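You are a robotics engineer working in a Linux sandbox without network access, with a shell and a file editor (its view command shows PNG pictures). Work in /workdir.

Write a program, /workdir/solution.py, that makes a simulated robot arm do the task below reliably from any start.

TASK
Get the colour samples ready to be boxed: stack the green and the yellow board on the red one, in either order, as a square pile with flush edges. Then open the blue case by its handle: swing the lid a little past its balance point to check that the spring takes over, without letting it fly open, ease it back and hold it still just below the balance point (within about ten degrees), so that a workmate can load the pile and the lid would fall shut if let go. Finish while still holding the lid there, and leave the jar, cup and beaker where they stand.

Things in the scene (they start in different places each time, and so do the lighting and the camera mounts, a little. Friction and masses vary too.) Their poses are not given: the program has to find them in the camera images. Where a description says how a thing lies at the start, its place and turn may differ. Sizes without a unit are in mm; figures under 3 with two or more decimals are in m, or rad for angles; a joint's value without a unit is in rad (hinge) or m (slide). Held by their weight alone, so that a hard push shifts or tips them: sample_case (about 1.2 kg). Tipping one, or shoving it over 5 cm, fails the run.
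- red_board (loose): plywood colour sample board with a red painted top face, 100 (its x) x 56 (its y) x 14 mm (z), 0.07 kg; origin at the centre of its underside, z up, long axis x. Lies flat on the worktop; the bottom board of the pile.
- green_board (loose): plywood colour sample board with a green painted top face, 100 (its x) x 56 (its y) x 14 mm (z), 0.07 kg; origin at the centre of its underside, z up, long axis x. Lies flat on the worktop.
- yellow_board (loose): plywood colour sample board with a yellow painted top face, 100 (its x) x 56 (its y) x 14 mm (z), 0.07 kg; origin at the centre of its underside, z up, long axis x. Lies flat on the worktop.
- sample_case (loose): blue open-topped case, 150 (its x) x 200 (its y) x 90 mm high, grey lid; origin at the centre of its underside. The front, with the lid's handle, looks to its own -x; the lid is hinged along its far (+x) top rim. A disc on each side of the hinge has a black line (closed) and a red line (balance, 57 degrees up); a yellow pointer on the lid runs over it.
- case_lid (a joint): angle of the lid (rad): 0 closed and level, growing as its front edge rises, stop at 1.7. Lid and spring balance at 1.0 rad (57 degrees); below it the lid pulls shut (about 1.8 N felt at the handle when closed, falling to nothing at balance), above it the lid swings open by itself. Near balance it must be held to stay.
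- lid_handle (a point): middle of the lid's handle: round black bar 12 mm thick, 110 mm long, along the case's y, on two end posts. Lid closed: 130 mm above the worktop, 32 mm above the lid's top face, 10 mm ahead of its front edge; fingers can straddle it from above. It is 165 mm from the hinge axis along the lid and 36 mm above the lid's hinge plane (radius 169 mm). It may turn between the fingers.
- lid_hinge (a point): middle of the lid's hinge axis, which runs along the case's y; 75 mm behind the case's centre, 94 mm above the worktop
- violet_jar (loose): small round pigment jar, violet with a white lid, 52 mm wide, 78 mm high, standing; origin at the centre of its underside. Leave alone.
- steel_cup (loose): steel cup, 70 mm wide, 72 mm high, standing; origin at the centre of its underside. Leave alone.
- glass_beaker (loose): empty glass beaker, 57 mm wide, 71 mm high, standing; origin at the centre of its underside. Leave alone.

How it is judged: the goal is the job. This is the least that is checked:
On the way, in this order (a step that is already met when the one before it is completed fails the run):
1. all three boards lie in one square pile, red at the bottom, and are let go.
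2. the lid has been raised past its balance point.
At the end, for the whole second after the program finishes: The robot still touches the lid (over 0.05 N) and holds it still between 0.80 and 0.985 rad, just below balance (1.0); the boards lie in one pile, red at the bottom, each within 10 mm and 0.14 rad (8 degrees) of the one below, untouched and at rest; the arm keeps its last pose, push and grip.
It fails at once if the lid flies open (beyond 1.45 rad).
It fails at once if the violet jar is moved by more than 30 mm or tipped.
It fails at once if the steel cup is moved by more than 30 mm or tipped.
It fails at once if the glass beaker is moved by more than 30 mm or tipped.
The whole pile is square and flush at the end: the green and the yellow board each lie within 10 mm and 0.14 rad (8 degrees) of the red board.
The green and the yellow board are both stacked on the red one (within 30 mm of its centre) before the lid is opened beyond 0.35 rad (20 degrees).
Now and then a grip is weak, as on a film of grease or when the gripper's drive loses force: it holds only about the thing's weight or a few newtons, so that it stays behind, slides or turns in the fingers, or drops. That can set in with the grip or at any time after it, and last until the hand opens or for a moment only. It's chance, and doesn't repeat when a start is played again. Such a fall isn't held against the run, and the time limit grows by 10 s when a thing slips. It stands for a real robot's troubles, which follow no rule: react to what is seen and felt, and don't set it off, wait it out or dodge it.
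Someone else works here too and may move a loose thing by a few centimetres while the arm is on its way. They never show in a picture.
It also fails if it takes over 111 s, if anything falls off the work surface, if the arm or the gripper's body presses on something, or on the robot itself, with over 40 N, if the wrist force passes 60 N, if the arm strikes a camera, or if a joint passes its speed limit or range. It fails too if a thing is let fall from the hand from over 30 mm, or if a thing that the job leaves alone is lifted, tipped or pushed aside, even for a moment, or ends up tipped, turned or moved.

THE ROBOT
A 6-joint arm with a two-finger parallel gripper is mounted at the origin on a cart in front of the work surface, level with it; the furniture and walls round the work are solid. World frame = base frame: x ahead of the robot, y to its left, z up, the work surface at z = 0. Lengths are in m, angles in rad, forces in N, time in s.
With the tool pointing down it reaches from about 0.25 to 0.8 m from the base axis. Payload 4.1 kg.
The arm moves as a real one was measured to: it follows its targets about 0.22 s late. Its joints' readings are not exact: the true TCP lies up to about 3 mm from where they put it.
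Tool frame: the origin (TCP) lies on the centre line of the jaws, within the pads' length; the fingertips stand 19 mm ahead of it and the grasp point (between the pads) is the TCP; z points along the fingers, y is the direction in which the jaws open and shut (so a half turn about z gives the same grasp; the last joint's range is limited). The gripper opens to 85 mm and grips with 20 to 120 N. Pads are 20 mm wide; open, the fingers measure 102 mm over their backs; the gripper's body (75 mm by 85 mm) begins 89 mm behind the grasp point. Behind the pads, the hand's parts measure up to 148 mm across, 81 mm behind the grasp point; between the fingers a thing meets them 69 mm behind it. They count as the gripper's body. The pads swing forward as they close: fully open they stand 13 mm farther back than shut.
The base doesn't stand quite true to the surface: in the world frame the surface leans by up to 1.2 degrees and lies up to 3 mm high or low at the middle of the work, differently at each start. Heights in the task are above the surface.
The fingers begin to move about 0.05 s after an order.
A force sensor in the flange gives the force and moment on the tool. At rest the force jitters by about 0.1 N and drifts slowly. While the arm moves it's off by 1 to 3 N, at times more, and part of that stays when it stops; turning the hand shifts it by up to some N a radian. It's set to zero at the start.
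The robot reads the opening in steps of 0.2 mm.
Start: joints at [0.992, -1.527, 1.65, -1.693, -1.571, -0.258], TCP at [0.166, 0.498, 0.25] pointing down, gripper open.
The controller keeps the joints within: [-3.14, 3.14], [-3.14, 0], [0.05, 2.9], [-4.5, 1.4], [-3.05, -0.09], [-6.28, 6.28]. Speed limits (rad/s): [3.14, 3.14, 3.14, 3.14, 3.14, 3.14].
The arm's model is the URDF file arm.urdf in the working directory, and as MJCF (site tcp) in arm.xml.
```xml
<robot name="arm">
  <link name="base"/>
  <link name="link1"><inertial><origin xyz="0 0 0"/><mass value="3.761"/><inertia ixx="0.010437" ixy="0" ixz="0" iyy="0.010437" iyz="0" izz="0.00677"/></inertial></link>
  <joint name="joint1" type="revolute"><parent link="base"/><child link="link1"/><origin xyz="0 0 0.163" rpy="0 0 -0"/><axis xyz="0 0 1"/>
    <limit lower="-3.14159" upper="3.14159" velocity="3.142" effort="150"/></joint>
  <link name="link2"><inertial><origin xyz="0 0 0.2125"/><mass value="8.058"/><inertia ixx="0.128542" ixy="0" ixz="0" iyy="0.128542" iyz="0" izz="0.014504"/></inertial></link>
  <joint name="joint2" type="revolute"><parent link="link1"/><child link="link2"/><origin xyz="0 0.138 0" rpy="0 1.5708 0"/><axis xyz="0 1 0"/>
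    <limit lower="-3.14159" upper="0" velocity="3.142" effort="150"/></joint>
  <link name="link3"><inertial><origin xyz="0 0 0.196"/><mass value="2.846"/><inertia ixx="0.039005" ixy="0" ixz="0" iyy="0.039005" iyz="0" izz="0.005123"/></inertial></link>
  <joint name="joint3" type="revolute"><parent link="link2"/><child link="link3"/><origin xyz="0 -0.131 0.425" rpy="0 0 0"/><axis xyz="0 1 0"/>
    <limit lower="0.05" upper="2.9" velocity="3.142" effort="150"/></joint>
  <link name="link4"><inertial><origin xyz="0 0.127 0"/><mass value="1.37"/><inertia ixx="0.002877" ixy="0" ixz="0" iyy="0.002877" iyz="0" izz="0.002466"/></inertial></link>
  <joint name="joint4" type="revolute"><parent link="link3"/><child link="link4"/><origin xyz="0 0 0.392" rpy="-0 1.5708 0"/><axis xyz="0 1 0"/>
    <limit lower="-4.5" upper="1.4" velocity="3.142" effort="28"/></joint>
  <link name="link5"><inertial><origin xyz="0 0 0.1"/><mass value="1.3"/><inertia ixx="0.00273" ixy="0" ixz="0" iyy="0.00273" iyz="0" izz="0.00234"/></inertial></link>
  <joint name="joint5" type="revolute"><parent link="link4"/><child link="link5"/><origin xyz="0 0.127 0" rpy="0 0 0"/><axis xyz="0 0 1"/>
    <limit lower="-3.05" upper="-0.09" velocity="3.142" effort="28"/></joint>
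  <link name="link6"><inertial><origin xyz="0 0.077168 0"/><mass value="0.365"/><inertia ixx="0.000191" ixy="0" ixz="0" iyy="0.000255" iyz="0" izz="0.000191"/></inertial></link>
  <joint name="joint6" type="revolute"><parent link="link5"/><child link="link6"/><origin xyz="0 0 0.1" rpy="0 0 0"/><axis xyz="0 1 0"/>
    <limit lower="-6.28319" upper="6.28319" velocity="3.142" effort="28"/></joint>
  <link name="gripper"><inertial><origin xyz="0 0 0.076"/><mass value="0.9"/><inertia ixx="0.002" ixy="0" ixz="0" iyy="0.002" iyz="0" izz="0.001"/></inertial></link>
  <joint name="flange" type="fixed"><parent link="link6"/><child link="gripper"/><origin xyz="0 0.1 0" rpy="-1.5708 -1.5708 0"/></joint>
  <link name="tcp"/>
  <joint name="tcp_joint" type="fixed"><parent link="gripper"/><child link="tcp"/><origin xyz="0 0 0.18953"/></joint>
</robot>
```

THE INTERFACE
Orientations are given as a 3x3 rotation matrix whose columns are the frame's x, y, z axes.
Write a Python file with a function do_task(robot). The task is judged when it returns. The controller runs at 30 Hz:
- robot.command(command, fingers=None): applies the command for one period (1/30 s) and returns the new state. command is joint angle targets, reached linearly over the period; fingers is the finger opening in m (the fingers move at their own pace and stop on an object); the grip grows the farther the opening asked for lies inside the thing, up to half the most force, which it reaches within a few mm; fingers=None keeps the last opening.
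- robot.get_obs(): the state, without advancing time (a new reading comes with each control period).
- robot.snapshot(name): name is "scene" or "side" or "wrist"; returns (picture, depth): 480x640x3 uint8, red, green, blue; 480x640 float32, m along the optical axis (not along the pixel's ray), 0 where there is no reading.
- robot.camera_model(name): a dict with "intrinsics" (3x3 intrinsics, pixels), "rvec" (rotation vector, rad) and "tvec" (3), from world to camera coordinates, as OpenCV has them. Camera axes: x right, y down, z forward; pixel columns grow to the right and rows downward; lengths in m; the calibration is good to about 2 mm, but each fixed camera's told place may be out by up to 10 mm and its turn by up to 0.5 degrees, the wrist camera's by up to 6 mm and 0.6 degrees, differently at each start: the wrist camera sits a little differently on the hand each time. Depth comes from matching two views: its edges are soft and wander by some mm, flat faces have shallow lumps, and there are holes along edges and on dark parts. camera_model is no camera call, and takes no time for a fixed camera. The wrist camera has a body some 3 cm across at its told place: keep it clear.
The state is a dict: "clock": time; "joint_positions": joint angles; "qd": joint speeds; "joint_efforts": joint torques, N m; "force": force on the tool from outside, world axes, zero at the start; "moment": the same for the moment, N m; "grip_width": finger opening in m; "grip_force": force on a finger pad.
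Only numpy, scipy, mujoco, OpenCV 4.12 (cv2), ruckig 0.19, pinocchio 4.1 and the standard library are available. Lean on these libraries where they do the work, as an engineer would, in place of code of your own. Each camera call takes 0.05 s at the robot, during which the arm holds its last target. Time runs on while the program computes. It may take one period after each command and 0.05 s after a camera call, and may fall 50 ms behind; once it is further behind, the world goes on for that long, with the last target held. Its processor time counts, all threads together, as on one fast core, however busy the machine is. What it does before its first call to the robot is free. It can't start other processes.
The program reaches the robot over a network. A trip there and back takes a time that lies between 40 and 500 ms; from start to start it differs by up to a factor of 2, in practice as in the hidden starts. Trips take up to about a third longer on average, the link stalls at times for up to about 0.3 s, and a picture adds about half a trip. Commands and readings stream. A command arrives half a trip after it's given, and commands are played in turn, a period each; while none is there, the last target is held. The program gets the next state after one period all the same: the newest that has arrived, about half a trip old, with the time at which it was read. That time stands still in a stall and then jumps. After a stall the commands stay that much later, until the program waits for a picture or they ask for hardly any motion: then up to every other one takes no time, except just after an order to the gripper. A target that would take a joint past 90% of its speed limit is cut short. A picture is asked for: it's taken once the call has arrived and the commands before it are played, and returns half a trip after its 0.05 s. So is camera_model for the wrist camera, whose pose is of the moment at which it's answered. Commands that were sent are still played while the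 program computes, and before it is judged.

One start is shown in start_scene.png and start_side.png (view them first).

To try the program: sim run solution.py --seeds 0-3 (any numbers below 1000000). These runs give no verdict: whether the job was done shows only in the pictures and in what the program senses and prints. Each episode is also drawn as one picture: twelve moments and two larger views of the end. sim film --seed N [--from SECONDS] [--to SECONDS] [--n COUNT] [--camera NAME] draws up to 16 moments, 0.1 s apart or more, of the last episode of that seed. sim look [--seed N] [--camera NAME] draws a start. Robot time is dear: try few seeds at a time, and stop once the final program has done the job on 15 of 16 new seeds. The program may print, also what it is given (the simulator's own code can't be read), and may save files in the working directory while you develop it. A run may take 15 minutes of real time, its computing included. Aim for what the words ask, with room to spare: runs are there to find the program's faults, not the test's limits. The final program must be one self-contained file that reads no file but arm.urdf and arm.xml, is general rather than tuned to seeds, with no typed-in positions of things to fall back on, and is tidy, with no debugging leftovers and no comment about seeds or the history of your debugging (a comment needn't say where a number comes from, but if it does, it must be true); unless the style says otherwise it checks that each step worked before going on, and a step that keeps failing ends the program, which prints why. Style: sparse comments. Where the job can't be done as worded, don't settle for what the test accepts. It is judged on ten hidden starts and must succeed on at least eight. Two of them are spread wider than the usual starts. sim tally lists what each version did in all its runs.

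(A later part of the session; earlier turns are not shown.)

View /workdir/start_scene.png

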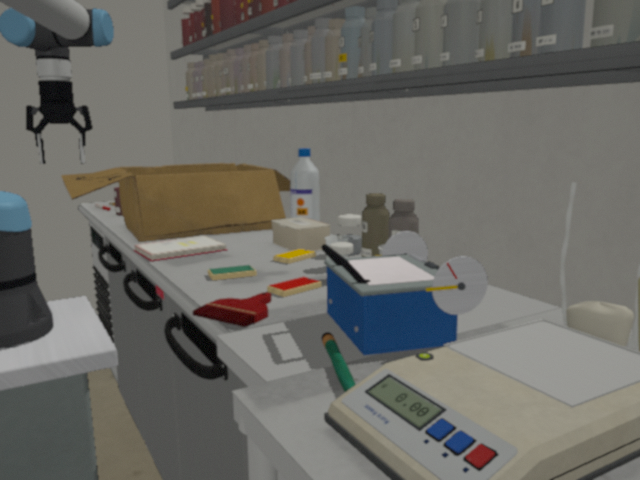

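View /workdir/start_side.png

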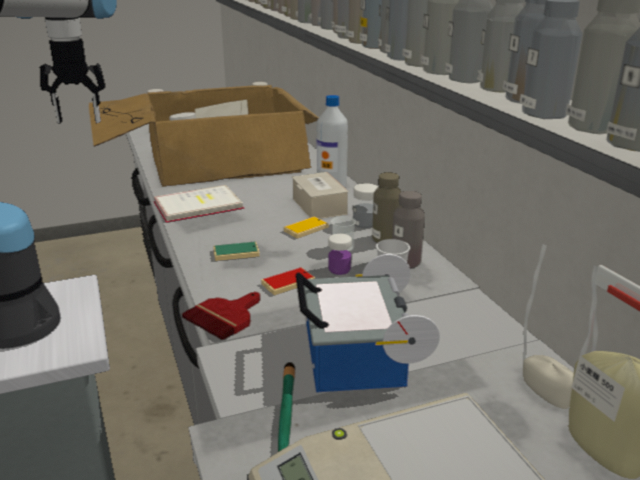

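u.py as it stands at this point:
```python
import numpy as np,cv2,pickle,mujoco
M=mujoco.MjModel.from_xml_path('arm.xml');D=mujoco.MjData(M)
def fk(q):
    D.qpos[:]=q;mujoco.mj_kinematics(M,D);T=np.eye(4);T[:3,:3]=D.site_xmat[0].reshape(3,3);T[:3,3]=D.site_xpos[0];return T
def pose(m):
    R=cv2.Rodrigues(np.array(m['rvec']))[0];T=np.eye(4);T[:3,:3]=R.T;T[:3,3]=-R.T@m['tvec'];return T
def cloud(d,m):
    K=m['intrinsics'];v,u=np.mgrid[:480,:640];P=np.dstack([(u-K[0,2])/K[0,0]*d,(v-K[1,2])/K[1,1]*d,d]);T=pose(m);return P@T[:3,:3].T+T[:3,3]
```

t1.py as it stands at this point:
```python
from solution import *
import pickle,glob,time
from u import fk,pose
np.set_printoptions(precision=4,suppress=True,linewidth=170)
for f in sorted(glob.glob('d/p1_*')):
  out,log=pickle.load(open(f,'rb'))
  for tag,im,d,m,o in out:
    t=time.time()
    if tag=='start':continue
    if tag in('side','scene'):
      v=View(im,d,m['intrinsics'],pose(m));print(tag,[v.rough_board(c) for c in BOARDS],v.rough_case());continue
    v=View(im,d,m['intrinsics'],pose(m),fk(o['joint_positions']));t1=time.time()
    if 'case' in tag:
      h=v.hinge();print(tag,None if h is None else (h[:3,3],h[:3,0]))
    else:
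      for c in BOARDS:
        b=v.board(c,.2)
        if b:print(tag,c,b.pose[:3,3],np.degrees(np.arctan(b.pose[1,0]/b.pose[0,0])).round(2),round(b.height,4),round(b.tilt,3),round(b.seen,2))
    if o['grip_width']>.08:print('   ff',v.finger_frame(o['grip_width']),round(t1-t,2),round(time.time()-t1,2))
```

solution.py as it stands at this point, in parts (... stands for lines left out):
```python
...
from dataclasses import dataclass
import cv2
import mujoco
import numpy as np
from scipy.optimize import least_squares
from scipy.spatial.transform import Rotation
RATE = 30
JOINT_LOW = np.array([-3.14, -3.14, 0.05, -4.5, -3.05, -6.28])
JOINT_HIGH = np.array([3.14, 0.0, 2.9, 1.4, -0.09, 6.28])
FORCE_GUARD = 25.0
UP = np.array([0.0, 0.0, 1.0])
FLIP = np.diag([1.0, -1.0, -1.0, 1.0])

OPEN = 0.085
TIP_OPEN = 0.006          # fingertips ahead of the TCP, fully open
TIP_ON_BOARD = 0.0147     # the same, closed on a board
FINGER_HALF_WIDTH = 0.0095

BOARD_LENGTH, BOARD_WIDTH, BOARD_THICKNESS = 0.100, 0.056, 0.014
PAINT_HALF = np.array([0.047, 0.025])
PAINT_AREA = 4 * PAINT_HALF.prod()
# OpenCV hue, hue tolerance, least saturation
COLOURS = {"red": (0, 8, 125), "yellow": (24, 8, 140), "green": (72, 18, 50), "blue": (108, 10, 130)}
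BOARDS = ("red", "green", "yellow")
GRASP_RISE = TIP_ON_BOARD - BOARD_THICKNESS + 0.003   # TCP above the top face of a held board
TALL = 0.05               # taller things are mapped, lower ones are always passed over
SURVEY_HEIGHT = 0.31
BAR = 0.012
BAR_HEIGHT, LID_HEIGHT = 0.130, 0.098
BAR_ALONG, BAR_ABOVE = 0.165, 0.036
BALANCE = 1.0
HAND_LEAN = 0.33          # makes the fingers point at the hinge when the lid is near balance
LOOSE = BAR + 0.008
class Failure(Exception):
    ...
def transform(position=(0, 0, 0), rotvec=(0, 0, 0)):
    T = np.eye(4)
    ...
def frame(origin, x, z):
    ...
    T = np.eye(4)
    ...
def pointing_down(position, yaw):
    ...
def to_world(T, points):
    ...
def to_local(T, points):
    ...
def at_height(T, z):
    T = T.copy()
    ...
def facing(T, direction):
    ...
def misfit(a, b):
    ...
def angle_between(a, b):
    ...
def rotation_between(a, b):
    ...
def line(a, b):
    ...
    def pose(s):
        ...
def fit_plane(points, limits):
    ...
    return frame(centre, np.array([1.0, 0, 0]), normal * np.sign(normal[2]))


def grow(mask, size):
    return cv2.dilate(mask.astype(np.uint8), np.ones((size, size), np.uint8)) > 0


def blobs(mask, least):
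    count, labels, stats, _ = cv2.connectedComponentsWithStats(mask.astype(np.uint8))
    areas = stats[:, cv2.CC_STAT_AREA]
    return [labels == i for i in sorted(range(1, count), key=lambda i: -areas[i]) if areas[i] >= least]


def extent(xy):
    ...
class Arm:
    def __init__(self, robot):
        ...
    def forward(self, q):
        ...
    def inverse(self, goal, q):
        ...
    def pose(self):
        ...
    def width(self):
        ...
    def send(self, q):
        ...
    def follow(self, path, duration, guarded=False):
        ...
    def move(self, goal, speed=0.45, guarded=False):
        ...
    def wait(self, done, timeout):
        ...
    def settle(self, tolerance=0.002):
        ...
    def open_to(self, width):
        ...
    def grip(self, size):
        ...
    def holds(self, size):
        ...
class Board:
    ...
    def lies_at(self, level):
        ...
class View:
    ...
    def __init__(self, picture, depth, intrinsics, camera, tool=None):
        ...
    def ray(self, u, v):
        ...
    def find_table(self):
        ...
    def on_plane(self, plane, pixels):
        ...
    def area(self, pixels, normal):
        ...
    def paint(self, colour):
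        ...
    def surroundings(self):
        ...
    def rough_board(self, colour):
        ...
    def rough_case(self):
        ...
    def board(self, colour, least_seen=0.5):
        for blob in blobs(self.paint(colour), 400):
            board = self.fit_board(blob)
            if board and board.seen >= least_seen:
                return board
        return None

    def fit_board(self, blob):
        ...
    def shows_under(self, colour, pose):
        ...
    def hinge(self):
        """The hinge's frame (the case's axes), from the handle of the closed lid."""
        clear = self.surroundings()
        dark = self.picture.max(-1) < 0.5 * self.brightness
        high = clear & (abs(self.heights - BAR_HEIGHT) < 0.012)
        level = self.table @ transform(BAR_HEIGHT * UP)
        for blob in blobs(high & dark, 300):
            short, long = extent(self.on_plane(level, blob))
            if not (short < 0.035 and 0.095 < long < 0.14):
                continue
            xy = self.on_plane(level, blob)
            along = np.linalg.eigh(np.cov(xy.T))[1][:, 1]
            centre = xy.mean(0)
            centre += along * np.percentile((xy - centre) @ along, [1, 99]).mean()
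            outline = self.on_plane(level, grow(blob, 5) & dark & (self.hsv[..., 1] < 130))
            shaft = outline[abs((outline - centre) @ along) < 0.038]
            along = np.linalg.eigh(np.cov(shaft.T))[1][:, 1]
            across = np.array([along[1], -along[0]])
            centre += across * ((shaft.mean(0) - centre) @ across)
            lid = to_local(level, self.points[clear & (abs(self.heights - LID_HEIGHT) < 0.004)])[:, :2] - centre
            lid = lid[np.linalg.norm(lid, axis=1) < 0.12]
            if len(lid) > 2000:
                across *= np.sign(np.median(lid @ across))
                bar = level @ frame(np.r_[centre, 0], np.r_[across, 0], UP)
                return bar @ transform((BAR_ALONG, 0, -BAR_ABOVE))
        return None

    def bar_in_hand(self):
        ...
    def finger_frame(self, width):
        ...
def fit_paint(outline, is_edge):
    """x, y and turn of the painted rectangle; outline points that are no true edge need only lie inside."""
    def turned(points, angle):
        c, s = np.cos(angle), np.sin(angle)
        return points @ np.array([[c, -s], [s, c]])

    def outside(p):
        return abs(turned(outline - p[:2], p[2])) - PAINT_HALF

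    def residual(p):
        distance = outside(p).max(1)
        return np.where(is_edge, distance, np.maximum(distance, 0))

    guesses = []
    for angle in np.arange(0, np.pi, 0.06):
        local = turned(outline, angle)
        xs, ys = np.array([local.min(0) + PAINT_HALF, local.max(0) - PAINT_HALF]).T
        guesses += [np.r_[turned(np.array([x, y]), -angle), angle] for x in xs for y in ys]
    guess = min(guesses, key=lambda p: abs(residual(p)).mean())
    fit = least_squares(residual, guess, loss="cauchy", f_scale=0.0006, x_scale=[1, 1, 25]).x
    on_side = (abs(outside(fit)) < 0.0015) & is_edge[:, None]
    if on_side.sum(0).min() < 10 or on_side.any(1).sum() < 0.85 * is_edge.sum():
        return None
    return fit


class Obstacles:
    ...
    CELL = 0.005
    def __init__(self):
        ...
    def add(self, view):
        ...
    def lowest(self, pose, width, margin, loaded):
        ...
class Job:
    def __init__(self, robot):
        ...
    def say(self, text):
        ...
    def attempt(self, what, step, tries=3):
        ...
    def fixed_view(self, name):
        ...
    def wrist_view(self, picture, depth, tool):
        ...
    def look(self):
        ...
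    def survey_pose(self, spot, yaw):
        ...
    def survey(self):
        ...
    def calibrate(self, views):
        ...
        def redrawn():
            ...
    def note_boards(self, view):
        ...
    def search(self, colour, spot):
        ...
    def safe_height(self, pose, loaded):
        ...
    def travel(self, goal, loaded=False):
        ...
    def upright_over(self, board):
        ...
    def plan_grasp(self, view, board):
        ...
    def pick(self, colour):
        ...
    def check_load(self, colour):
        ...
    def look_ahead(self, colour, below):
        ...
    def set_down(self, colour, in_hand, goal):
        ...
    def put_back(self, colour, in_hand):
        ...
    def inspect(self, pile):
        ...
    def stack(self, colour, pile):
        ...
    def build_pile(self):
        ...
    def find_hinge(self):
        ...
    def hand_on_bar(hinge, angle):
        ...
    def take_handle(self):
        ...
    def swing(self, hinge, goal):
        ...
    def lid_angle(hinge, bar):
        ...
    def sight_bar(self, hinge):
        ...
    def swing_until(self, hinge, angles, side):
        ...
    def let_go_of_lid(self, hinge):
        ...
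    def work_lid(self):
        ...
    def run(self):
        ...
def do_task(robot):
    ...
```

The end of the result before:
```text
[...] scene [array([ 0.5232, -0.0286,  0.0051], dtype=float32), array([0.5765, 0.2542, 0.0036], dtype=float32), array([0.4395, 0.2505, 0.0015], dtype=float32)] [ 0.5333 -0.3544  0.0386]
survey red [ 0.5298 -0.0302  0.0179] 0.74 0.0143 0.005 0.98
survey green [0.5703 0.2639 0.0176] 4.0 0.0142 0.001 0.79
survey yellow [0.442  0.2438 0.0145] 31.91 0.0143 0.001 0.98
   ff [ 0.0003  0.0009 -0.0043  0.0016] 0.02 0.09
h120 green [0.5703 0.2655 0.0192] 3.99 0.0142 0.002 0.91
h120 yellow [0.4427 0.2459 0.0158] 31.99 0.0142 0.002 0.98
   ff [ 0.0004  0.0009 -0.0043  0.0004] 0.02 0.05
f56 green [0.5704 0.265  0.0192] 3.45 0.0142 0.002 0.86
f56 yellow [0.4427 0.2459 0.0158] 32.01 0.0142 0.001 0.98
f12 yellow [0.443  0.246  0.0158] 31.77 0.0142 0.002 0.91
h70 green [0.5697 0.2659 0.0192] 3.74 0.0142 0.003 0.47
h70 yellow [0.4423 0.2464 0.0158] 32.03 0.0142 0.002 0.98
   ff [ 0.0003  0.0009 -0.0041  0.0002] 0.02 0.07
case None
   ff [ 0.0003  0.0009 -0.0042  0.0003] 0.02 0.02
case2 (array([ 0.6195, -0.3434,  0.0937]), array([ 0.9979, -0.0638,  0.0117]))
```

```bash
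cd /workdir; cat > t2.py <<'E'
from solution import *
import pickle,glob,time
from u import fk,pose
np.set_printoptions(precision=4,suppress=True,linewidth=170)
fs=sorted(glob.glob('d/p1_*'));ims=[]
for j,tg in((0,'survey'),(0,'h70'),(2,'case')):
  out,log=pickle.load(open(fs[j],'rb'))
  tag,im,d,m,o=[x for x in out if x[0]==tg][0]
  v=View(im,d,m['intrinsics'],pose(m),fk(o['joint_positions']));print(v.table,v.brightness)
  a=im.copy()
  if tg=='case':
    a[(abs(v.heights-.13)<.012)&(im.max(-1)<.5*v.brightness)]=(255,0,0);a[~v.surroundings()]//=2
  else:
    for c in BOARDS:
      a[v.paint(c)]=(0,0,255)
      for b in blobs(v.paint(c),400):
        r=v.fit_board(b);print(c,b.sum(),r and (r.seen,r.pose[:3,3]))
  ims.append(np.vstack([im,a])[...,::-1])
cv2.imwrite('m.png',np.hstack(ims))
E
python t2.py
```

View /workdir/m.png

```text
[[ 0.9999  0.      0.0112  0.5033]
 [-0.0001  1.      0.0091  0.1418]
 [-0.0112 -0.0091  0.9999  0.0059]
 [ 0.      0.      0.      1.    ]] 147.66666666666666
red 13448 None
red 5532 None
red 869 None
green 4146 None
yellow 4749 None
[[ 0.9999  0.      0.0108  0.5307]
 [-0.0001  1.      0.0092  0.1183]
 [-0.0108 -0.0092  0.9999  0.0051]
 [ 0.      0.      0.      1.    ]] 158.0
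red 22190 (np.float64(0.9683253310722992), array([0.472 , 0.0458, 0.0205]))
green 12902 (np.float64(0.7916269436814587), array([0.5706, 0.2451, 0.0176]))
yellow 16519 (np.float64(0.9657431692453327), array([0.5488, 0.1444, 0.0188]))
[[ 0.9999  0.     -0.0126  0.5277]
 [ 0.0001  1.      0.0042 -0.3379]
 [ 0.0126 -0.0042  0.9999  0.    ]
 [ 0.      0.      0.      1.    ]] 177.0
```

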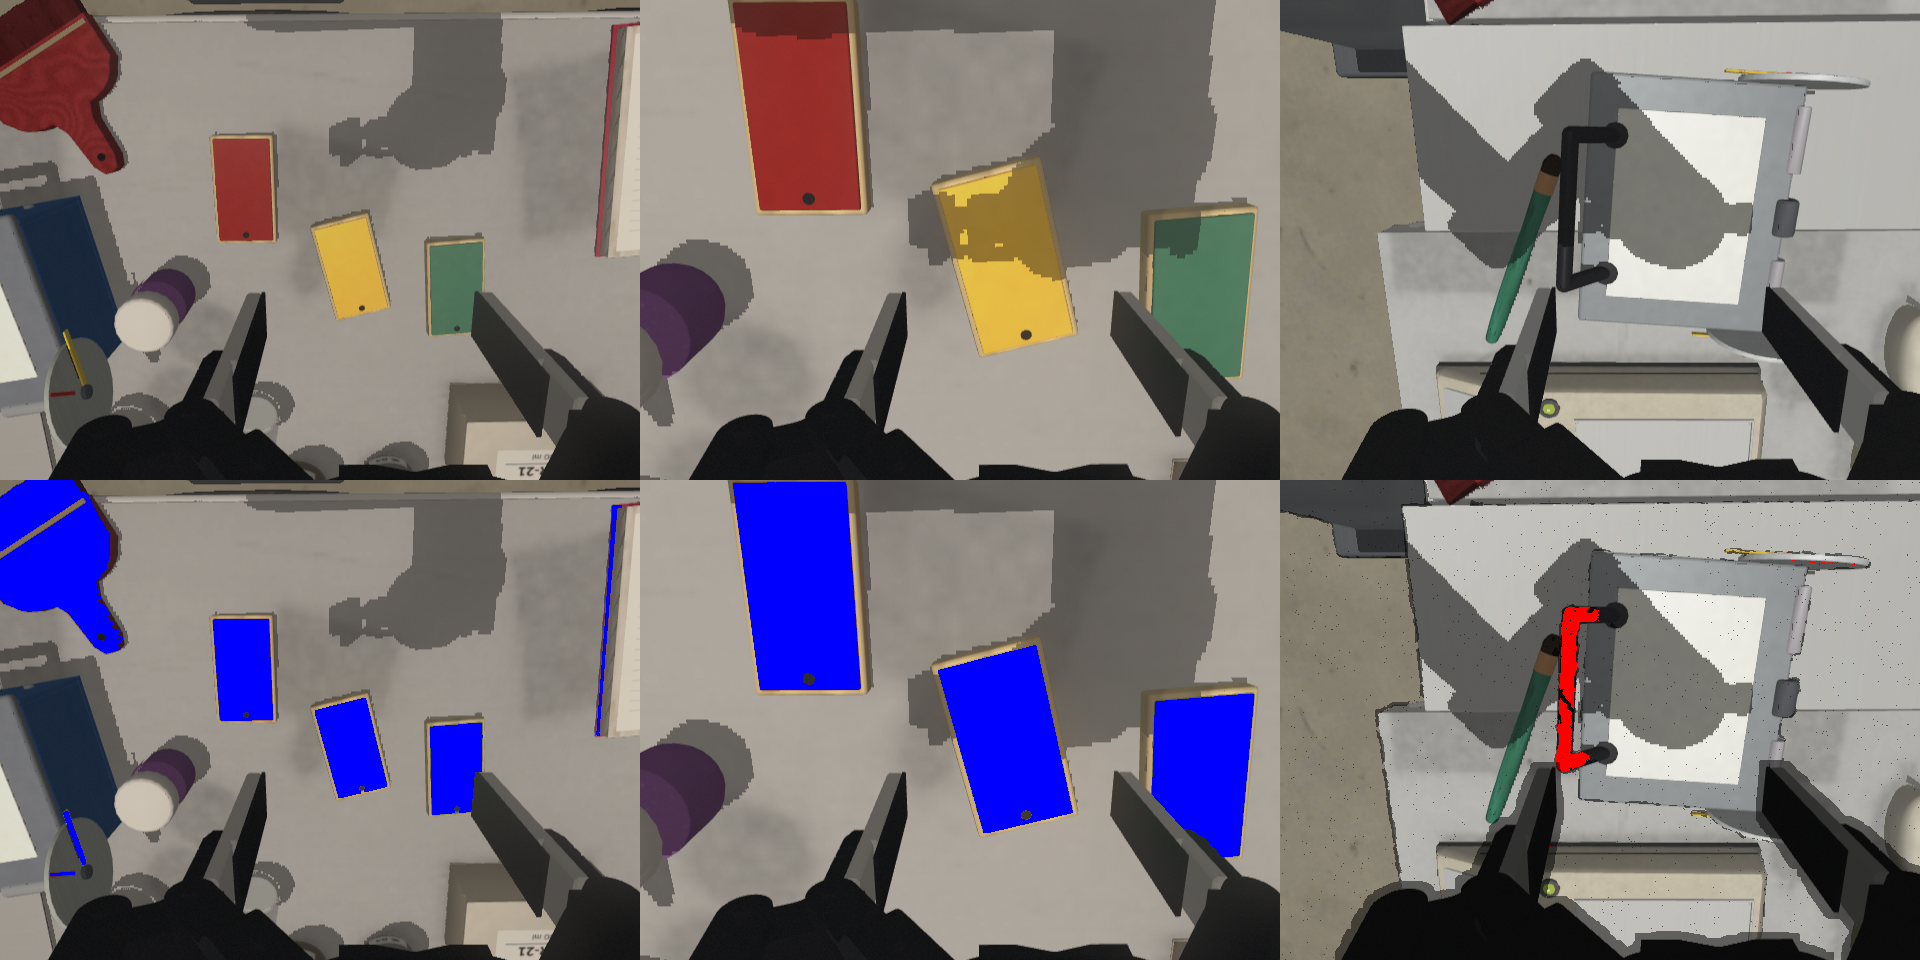

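```bash
cd /workdir; cat > t3.py <<'E'
import solution as S
from solution import *
import pickle,glob
from u import fk,pose
_f=S.fit_paint
def f(o,e):
    r=_f(o,e)
    if r is not None and e.mean()>.97:
        c,s=np.cos(r[2]),np.sin(r[2]);l=(o-r[:2])@np.array([[c,-s],[s,c]])
        a=l[abs(l[:,1])<.02,0];b=l[abs(l[:,0])<.04,1]
        print(((np.median(a[a>0])-np.median(a[a<0]))*1e3).round(2),((np.median(b[b>0])-np.median(b[b<0]))*1e3).round(2),tag,col)
    return r
S.fit_paint=f
for fn in sorted(glob.glob('d/p1_*')):
  out,log=pickle.load(open(fn,'rb'))
  for tag,im,d,m,o in out:
    if tag in('survey','h120','h70'):
      v=View(im,d,m['intrinsics'],pose(m),fk(o['joint_positions']))
      for col in BOARDS:v.board(col)
E
python t3.py
```

```text
92.13 48.87 h120 red
92.27 48.69 h120 yellow
92.38 48.8 h70 yellow
92.3 48.96 survey red
92.49 48.36 survey green
92.68 49.44 h120 red
93.0 49.25 h120 yellow
93.06 49.28 h70 yellow
92.6 48.74 survey red
92.49 48.98 survey yellow
92.85 49.23 h120 yellow
93.01 49.27 h70 yellow
```

```bash
cd /workdir; python - <<'E'
s=open('solution.py').read()
s=s.replace("np.array([0.047, 0.025])","np.array([0.0464, 0.0246])")
s=s.replace("f_scale=0.0006","f_scale=0.001").replace("< 0.0015) & is_edge","< 0.0018) & is_edge")
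s=s.replace('''def blobs(mask''','''def filled(mask, size):
    return ~grow(~grow(mask, size), size)


def blobs(mask''')
s=s.replace("for blob in blobs(self.paint(colour), 400):","for blob in blobs(filled(self.paint(colour), 7), 400):")
s=s.replace("high = clear & (abs(self.heights - BAR_HEIGHT) < 0.012)","high = filled(clear & (abs(self.heights - BAR_HEIGHT) < 0.012), 11)")
open('solution.py','w').write(s)
E
python t1.py | grep -v ff | grep -v '^f'; cat solution.py tail.py > dev.py; time sim run dev.py --seeds 1-2
```

```text
side [array([0.4721, 0.0473, 0.0079], dtype=float32), array([0.5749, 0.2452, 0.0056], dtype=float32), array([0.5505, 0.1435, 0.0054], dtype=float32)] [ 0.5607 -0.208   0.0377]
scene [array([0.4733, 0.0486, 0.0157], dtype=float32), array([0.568 , 0.2457, 0.0157], dtype=float32), array([0.5476, 0.1501, 0.0141], dtype=float32)] [ 0.5558 -0.2061  0.045 ]
survey red [0.4732 0.0446 0.0212] 0.38 0.0141 0.002 1.0
survey green [0.5704 0.2448 0.0183] 5.28 0.0142 0.004 0.89
survey yellow [0.5487 0.1433 0.0194] 14.58 0.0141 0.002 1.0
h120 red [0.4732 0.0454 0.0207] 0.35 0.0142 0.001 0.99
h120 green [0.5703 0.245  0.0177] 4.57 0.0141 0.002 0.84
h120 yellow [0.5486 0.144  0.0189] 14.58 0.0142 0.002 1.0
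h70 red [0.4723 0.0458 0.0205] 0.23 0.0141 0.0 1.01
h70 green [0.5699 0.2453 0.0176] 4.64 0.0142 0.002 0.81
h70 yellow [0.5483 0.1443 0.0188] 14.63 0.0142 0.0 1.0
case (array([ 0.6336, -0.1812,  0.0974]), array([ 0.9843,  0.1749, -0.0221]))
case2 (array([ 0.6323, -0.1798,  0.0945]), array([ 0.9843,  0.1747, -0.0232]))
side [array([0.4736, 0.12  , 0.0188], dtype=float32), array([0.6692, 0.177 , 0.024 ], dtype=float32), array([0.5393, 0.2771, 0.0248], dtype=float32)] [ 0.5925 -0.3053  0.0385]
scene [array([0.4575, 0.107 , 0.0201], dtype=float32), array([0.6569, 0.1746, 0.0214], dtype=float32), array([0.5269, 0.2658, 0.0233], dtype=float32)] [ 0.5764 -0.3113  0.0384]
survey red [0.474  0.1126 0.0161] -9.56 0.0143 0.002 1.02
survey green [0.6705 0.1714 0.018 ] -29.35 0.0142 0.003 1.0
survey yellow [0.542  0.2751 0.0186] 32.66 0.0142 0.004 0.94
h120 red [0.4747 0.1131 0.0166] -9.43 0.0143 0.002 1.02
h120 yellow [0.5425 0.2753 0.0194] 32.69 0.0143 0.001 1.01
h70 red [0.4746 0.1134 0.0168] -9.54 0.0142 0.001 0.78
h70 yellow [0.5423 0.2753 0.0195] 32.65 0.0142 0.001 1.01
case (array([ 0.6597, -0.3207,  0.0914]), array([ 0.9799, -0.1992,  0.0046]))
case2 (array([ 0.6591, -0.3208,  0.091 ]), array([ 0.9796, -0.2009,  0.0035]))
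side [array([ 0.5344, -0.0274,  0.0011], dtype=float32), array([0.5888, 0.245 , 0.0021], dtype=float32), array([ 0.4496,  0.2489, -0.003 ], dtype=float32)] [ 0.5551 -0.353   0.0298]
scene [array([ 0.5232, -0.0286,  0.0051], dtype=float32), array([0.5765, 0.2542, 0.0036], dtype=float32), array([0.4395, 0.2505, 0.0015], dtype=float32)] [ 0.5333 -0.3544  0.0386]
survey red [ 0.5299 -0.0301  0.0179] 0.76 0.0143 0.005 1.02
survey green [0.5695 0.2635 0.0176] 3.83 0.0142 0.001 0.82
survey yellow [0.4422 0.2439 0.0145] 31.95 0.0143 0.001 1.01
h120 green [0.5697 0.2654 0.0191] 3.74 0.0142 0.003 0.94
h120 yellow [0.4426 0.2459 0.0158] 31.98 0.0142 0.002 1.01
h70 green [0.5691 0.2658 0.0191] 3.58 0.0142 0.001 0.49
h70 yellow [0.4422 0.2464 0.0158] 32.04 0.0142 0.002 1.01
case (array([ 0.6199, -0.3444,  0.0952]), array([ 0.998 , -0.0626,  0.0128]))
case2 (array([ 0.6196, -0.3433,  0.0937]), array([ 0.9979, -0.0635,  0.0117]))
seed 1: ran (28.14 s, 0.5 s of it while the program computed)
  peaks (forces smoothed over 0.04 s; joint_speed as a share of its limit): {'wrist_N': 15.63, 'joint_speed': 0.5}
  printed:
    cal [2.1 3.2 2.6] [-0.12  0.21  0.16]
    [ 12.6 s] stacking yellow: the fingers missed the yellow board
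    [ 17.3 s] stacking yellow: the fingers missed the yellow board
    [ 21.9 s] stacking yellow: the fingers missed the yellow board
    [ 26.5 s] stacking yellow: the fingers missed the yellow board
    [ 26.5 s] giving up: stacking yellow failed 4 times
    d/r_14248_1308.pkl
seed 2: ran (25.92 s, 0.62 s of it while the program computed)
  peaks (forces smoothed over 0.04 s; joint_speed as a share of its limit): {'wrist_N': 17.71, 'joint_speed': 0.5}; upsets: ['green_board was moved 19 mm at 7.8 s']
  printed:
    cal [ 4.6 -2.   1.2] [ 0.27  0.05 -0.36]
    [ 11.9 s] stacking yellow: the fingers missed the yellow board
    [ 15.9 s] stacking yellow: the fingers missed the yellow board
    [ 20.2 s] stacking yellow: the fingers missed the yellow board
    [ 24.4 s] stacking yellow: the fingers missed the yellow board
    [ 24.4 s] giving up: stacking yellow failed 4 times
    d/r_14244_1309.pkl
seed 1 drawn, picture: /workdir/pics/film_6_1.png
seed 2 drawn, picture: /workdir/pics/film_6_2.png
2 run

real	0m29.595s
user	0m0.030s
sys	0m0.004s
```

```bash
cd /workdir; cat > lg.py <<'E'
from u import *
import sys
np.set_printoptions(precision=1,suppress=True,linewidth=170)
L,V=pickle.load(open(sys.argv[1],'rb'));a,b=float(sys.argv[2]),float(sys.argv[3]);st=int(sys.argv[4]) if len(sys.argv)>4 else 1
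for q,f,o in L[::st]:
  if a<o['clock']<b:print('%.2f'%o['clock'],fk(q)[:3,3]*1e3,fk(o['joint_positions'])[:3,3]*1e3,'%.1f %.1f %.1f'%(f*1e3,o['grip_width']*1e3,o['grip_force']),o['force'])
E
cat > vw.py <<'E'
from u import *
import sys
L,V=pickle.load(open(sys.argv[1],'rb'))
ims=[cv2.putText(v[1][...,::-1].copy(),'%d %.1f'%(i,v[0]),(5,25),0,.9,(255,0,255),2) for i,v in enumerate(V)]
while len(ims)%4:ims.append(ims[0]*0)
cv2.imwrite('m.png',cv2.resize(np.vstack([np.hstack(ims[i:i+4]) for i in range(0,len(ims),4)]),None,fx=.75,fy=.75,interpolation=cv2.INTER_AREA))
E
python lg.py d/r_14248_1308.pkl 9.6 12.6; python vw.py d/r_14248_1308.pkl
```

View /workdir/m.png

```text
9.62 [546.8 147.3  55.4] [546.9 146.7  61. ] 76.0 75.9 0.0 [-0.8  7.3  0.5]
9.65 [546.7 147.7  53. ] [546.9 146.6  61. ] 76.0 75.9 0.0 [-0.8  7.   0.4]
9.68 [546.6 147.9  51.1] [546.9 146.6  61. ] 76.0 75.9 0.0 [-1.1  7.2  0.3]
9.72 [546.6 148.   50.1] [546.9 146.7  61. ] 76.0 75.9 0.0 [-0.7  7.   0.4]
9.75 [546.6 148.   49.9] [546.9 146.6  61. ] 76.0 75.9 0.0 [-0.9  7.   0.7]
9.78 [546.6 148.   49.9] [546.9 146.6  61. ] 76.0 75.9 0.0 [-0.6  7.   0.2]
9.82 [546.6 148.   49.7] [546.9 146.6  61. ] 76.0 75.9 0.0 [-0.9  7.2  0.4]
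9.85 [546.6 148.   49.3] [546.9 146.7  61. ] 76.0 75.9 0.0 [-1.2  7.1  0.6]
9.88 [546.6 148.   48.6] [546.9 146.7  60.9] 76.0 75.9 0.0 [-0.9  7.   0.6]
9.92 [546.6 148.   47.5] [547.  146.7  60.7] 76.0 75.9 0.0 [-1.3  6.9  0.6]
9.94 [546.6 148.   46.1] [547.  146.7  60.3] 76.0 75.9 0.0 [-1.2  7.   0.5]
9.97 [546.5 148.   44.3] [547.  146.8  59.5] 76.0 75.9 0.0 [-1.1  7.   0.2]
10.01 [546.5 148.   42.2] [547.  147.   58.5] 76.0 75.9 0.0 [-0.6  7.   0.4]
10.03 [546.5 148.   39.9] [546.9 147.   57.9] 76.0 75.9 0.0 [-0.7  6.9  0.4]
10.06 [546.4 147.9  37.5] [546.9 147.2  56.6] 76.0 75.9 0.0 [-0.2  7.3  0.6]
10.09 [546.4 147.9  34.9] [546.8 147.4  55.3] 76.0 75.9 0.0 [-0.1  7.1  0.1]
10.14 [546.4 147.9  32.4] [546.7 147.6  53.6] 76.0 75.9 0.0 [-0.1  6.5  0.7]
10.18 [546.3 147.9  29.9] [546.7 147.7  52.8] 76.0 75.9 0.0 [-0.2  7.2  0.6]
10.22 [546.3 147.9  27.6] [546.6 147.8  51.9] 76.0 75.9 0.0 [ 0.1  6.6 -0. ]
10.25 [546.3 147.9  25.6] [546.6 147.8  51.3] 76.0 75.9 0.0 [-0.5  6.8  0.2]
10.28 [546.2 147.9  23.8] [546.6 147.9  50.7] 76.0 75.9 0.0 [-0.1  6.6  0.3]
10.32 [546.2 147.8  22.4] [546.6 147.9  50. ] 76.0 75.9 0.0 [-0.3  6.6  0.5]
10.35 [546.2 147.8  21.3] [546.7 147.9  49.2] 76.0 75.9 0.0 [-0.7  6.5  0.8]
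10.38 [546.2 147.8  20.5] [546.7 148.   48.2] 76.0 75.9 0.0 [-0.4  6.9  0.8]
10.41 [546.2 147.8  20.1] [546.7 148.   47.4] 76.0 75.9 0.0 [-0.5  6.8  0.7]
10.44 [546.2 147.8  20. ] [546.6 148.   46. ] 76.0 75.9 0.0 [-0.4  7.1  1.5]
10.47 [546.2 147.8  19.9] [546.6 148.   44.4] 76.0 75.9 0.0 [-0.1  7.3  0.5]
10.47 [546.2 147.8  19.9] [546.6 148.   44.4] 76.0 75.9 0.0 [-0.1  7.3  0.5]
10.48 [546.2 147.8  19.9] [546.6 148.   44. ] 76.0 75.9 0.0 [0.  7.3 1.2]
10.52 [546.2 147.8  19.9] [546.6 148.   42.2] 76.0 75.9 0.0 [-0.3  6.7  0.4]
10.55 [546.2 147.8  19.9] [546.5 148.   40.2] 76.0 75.9 0.0 [-0.7  6.7 -0.2]
10.65 [546.2 147.8  19.9] [546.5 147.9  33.8] 76.0 75.9 0.0 [-0.6  7.   0. ]
10.67 [546.2 147.8  19.9] [546.4 147.9  32.8] 76.0 75.9 0.0 [-1.1  7.1  0.3]
10.70 [546.2 147.8  19.9] [546.4 147.9  30.7] 76.0 75.9 0.0 [-0.9  6.9  0.3]
10.73 [546.2 147.8  19.9] [546.3 147.9  28.8] 76.0 75.9 0.0 [-0.6  6.8 -0.1]
10.78 [546.2 147.8  19.9] [546.3 147.8  26.4] 76.0 75.9 0.0 [-0.3  8.  -0. ]
10.82 [546.2 147.8  19.9] [546.3 147.8  25. ] 76.0 75.9 0.0 [-0.8  7.7 -0.1]
10.85 [546.2 147.8  19.9] [546.2 147.8  23.8] 76.0 75.9 0.0 [-0.8  7.9  0.3]
10.88 [546.2 147.8  19.9] [546.2 147.8  22.9] 76.0 75.9 0.0 [0.1 7.  0. ]
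10.92 [546.2 147.8  19.9] [546.2 147.8  22.2] 76.0 75.9 0.0 [-0.3  7.4 -0.1]
10.94 [546.2 147.8  19.9] [546.2 147.8  21.7] 76.0 75.9 0.0 [-0.5  7.4  0.2]
10.97 [546.2 147.8  19.9] [546.2 147.8  21.3] 76.0 75.9 0.0 [-0.3  7.2  0.5]
11.01 [546.2 147.8  19.9] [546.2 147.8  21. ] 76.0 75.9 0.0 [-0.7  7.1 -0.1]
11.05 [546.2 147.8  19.9] [546.2 147.8  20.6] 76.0 75.9 0.0 [-0.6  7.5  0.1]
11.08 [546.2 147.8  19.9] [546.2 147.8  20.5] 76.0 75.9 0.0 [-0.8  7.5  0.6]
11.10 [546.2 147.8  19.9] [546.2 147.8  20.4] 50.0 75.9 0.0 [-0.5  7.3  0.1]
11.13 [546.2 147.8  19.9] [546.2 147.8  20.3] 50.0 75.9 0.0 [-0.5  7.4  0.1]
11.17 [546.2 147.8  19.9] [546.2 147.8  20.2] 50.0 75.9 0.0 [-0.1  6.9 -0. ]
11.19 [546.2 147.8  19.9] [546.2 147.8  20.1] 50.0 75.9 0.0 [-0.5  7.4  0.1]
11.22 [546.2 147.8  19.9] [546.2 147.8  20.1] 50.0 75.9 0.0 [-0.6  7.  -0.1]
11.26 [546.2 147.8  19.9] [546.2 147.8  20. ] 50.0 75.9 0.0 [-0.4  7.2  0.1]
11.28 [546.2 147.8  19.9] [546.2 147.8  20. ] 50.0 75.9 0.0 [-0.7  7.2 -0.1]
11.29 [546.2 147.8  19.9] [546.2 147.8  20. ] 50.0 75.9 0.0 [-0.1  6.9  0. ]
11.32 [546.2 147.8  19.9] [546.2 147.8  20. ] 50.0 75.9 0.0 [-0.2  6.9 -0. ]
11.36 [546.2 147.8  19.9] [546.2 147.8  20. ] 50.0 75.9 0.0 [-0.4  7.1  0.2]
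11.42 [546.2 147.8  19.9] [546.2 147.8  20. ] 50.0 75.5 0.0 [-0.5  7.1 -0.1]
11.45 [546.2 147.8  19.9] [546.2 147.8  19.9] 50.0 71.3 0.0 [-0.3  7.  -0.2]
11.49 [546.2 147.8  19.9] [546.2 147.8  19.9] 50.0 65.1 0.0 [-0.4  7.  -0.3]
11.53 [546.2 147.8  19.9] [546.2 147.8  19.9] 50.0 60.1 0.0 [-0.5  7.1 -0.3]
11.55 [546.2 147.8  19.9] [546.2 147.8  19.9] 50.0 56.4 0.7 [-0.3  6.6  1. ]
11.57 [546.2 147.8  19.9] [546.2 147.8  20. ] 50.0 54.1 27.4 [-10.2   4.9  28. ]
11.60 [546.2 147.8  19.9] [546.8 147.9  20.8] 50.0 51.8 61.6 [-2.6  7.3 11.4]
11.63 [546.2 147.8  19.9] [546.8 147.9  20.8] 50.0 51.8 61.7 [-2.7  7.  12.2]
11.67 [546.2 147.8  19.9] [546.8 147.9  20.8] 50.0 51.8 61.7 [-2.7  6.7 11.7]
11.70 [546.2 147.8  19.9] [546.8 147.9  20.8] 50.0 51.8 61.7 [-2.8  6.7 12.1]
11.78 [546.2 147.8  19.9] [546.8 147.9  20.8] 76.0 51.8 61.7 [-2.5  7.1 12. ]
11.81 [546.2 147.8  19.9] [546.8 147.9  20.8] 76.0 51.8 61.7 [-2.9  7.  11.7]
11.85 [546.2 147.8  19.9] [546.8 147.9  20.8] 76.0 51.8 61.7 [-2.6  6.8 12.1]
11.88 [546.2 147.8  19.9] [546.8 147.9  20.8] 76.0 51.8 61.7 [-2.7  7.  11.8]
11.92 [546.2 147.8  19.9] [546.8 147.9  20.8] 76.0 51.8 61.7 [-3.1  7.  11.9]
11.95 [546.2 147.8  19.9] [546.8 147.9  20.8] 76.0 51.8 61.7 [-3.   6.8 12. ]
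11.98 [546.2 147.8  19.9] [546.8 147.9  20.8] 76.0 51.8 61.7 [-2.5  6.9 11.7]
12.01 [546.2 147.8  19.9] [546.8 147.9  20.8] 76.0 51.8 61.7 [-2.7  6.7 12.1]
12.04 [546.2 147.8  19.9] [546.8 147.9  20.8] 76.0 51.8 61.7 [-2.3  6.8 12. ]
12.07 [546.2 147.8  19.9] [546.8 147.9  20.8] 76.0 52.4 52.7 [0.5 7.2 0.7]
12.09 [546.2 147.8  19.9] [546.6 147.9  20.6] 76.0 54.3 26.0 [-0.4  7.  -1.4]
12.12 [546.2 147.8  19.9] [546.3 147.8  20.2] 76.0 59.1 0.0 [-0.3  7.  -0.6]
12.16 [546.2 147.8  19.9] [546.2 147.8  20.1] 76.0 64.1 0.0 [-0.4  7.2 -0.1]
12.20 [546.2 147.8  19.9] [546.2 147.8  20. ] 76.0 70.3 0.0 [-0.5  7.3 -0.4]
12.23 [546.2 147.8  19.9] [546.2 147.8  20. ] 76.0 74.9 0.0 [-0.8  7.2 -0. ]
12.27 [546.2 147.8  20.1] [546.2 147.8  19.9] 76.0 75.9 0.0 [-0.5  7.1 -0.4]
12.31 [546.2 147.8  21. ] [546.2 147.8  19.9] 76.0 75.9 0.0 [-0.6  7.3 -0.2]
12.34 [546.2 147.8  23. ] [546.2 147.8  19.9] 76.0 75.9 0.0 [-0.6  7.  -0.3]
12.37 [546.3 147.9  26.2] [546.2 147.8  19.9] 76.0 75.9 0.0 [-0.7  7.2 -0.3]
12.40 [546.3 147.9  30.3] [546.2 147.8  19.9] 76.0 75.9 0.0 [-0.6  6.9 -0. ]
12.43 [546.4 147.9  34.9] [546.2 147.8  19.9] 76.0 75.9 0.0 [-0.6  6.8 -0.1]
12.47 [546.5 148.   39.5] [546.2 147.8  19.9] 76.0 75.9 0.0 [-0.4  7.1  0. ]
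12.50 [546.5 148.   43.6] [546.2 147.8  19.9] 76.0 75.9 0.0 [-0.4  7.3 -0.3]
12.55 [546.6 148.   46.8] [546.2 147.8  19.9] 76.0 75.9 0.0 [-0.6  7.1 -0.1]
12.58 [546.6 148.   48.9] [546.2 147.8  19.9] 76.0 75.9 0.0 [-0.5  7.2 -0.4]
```

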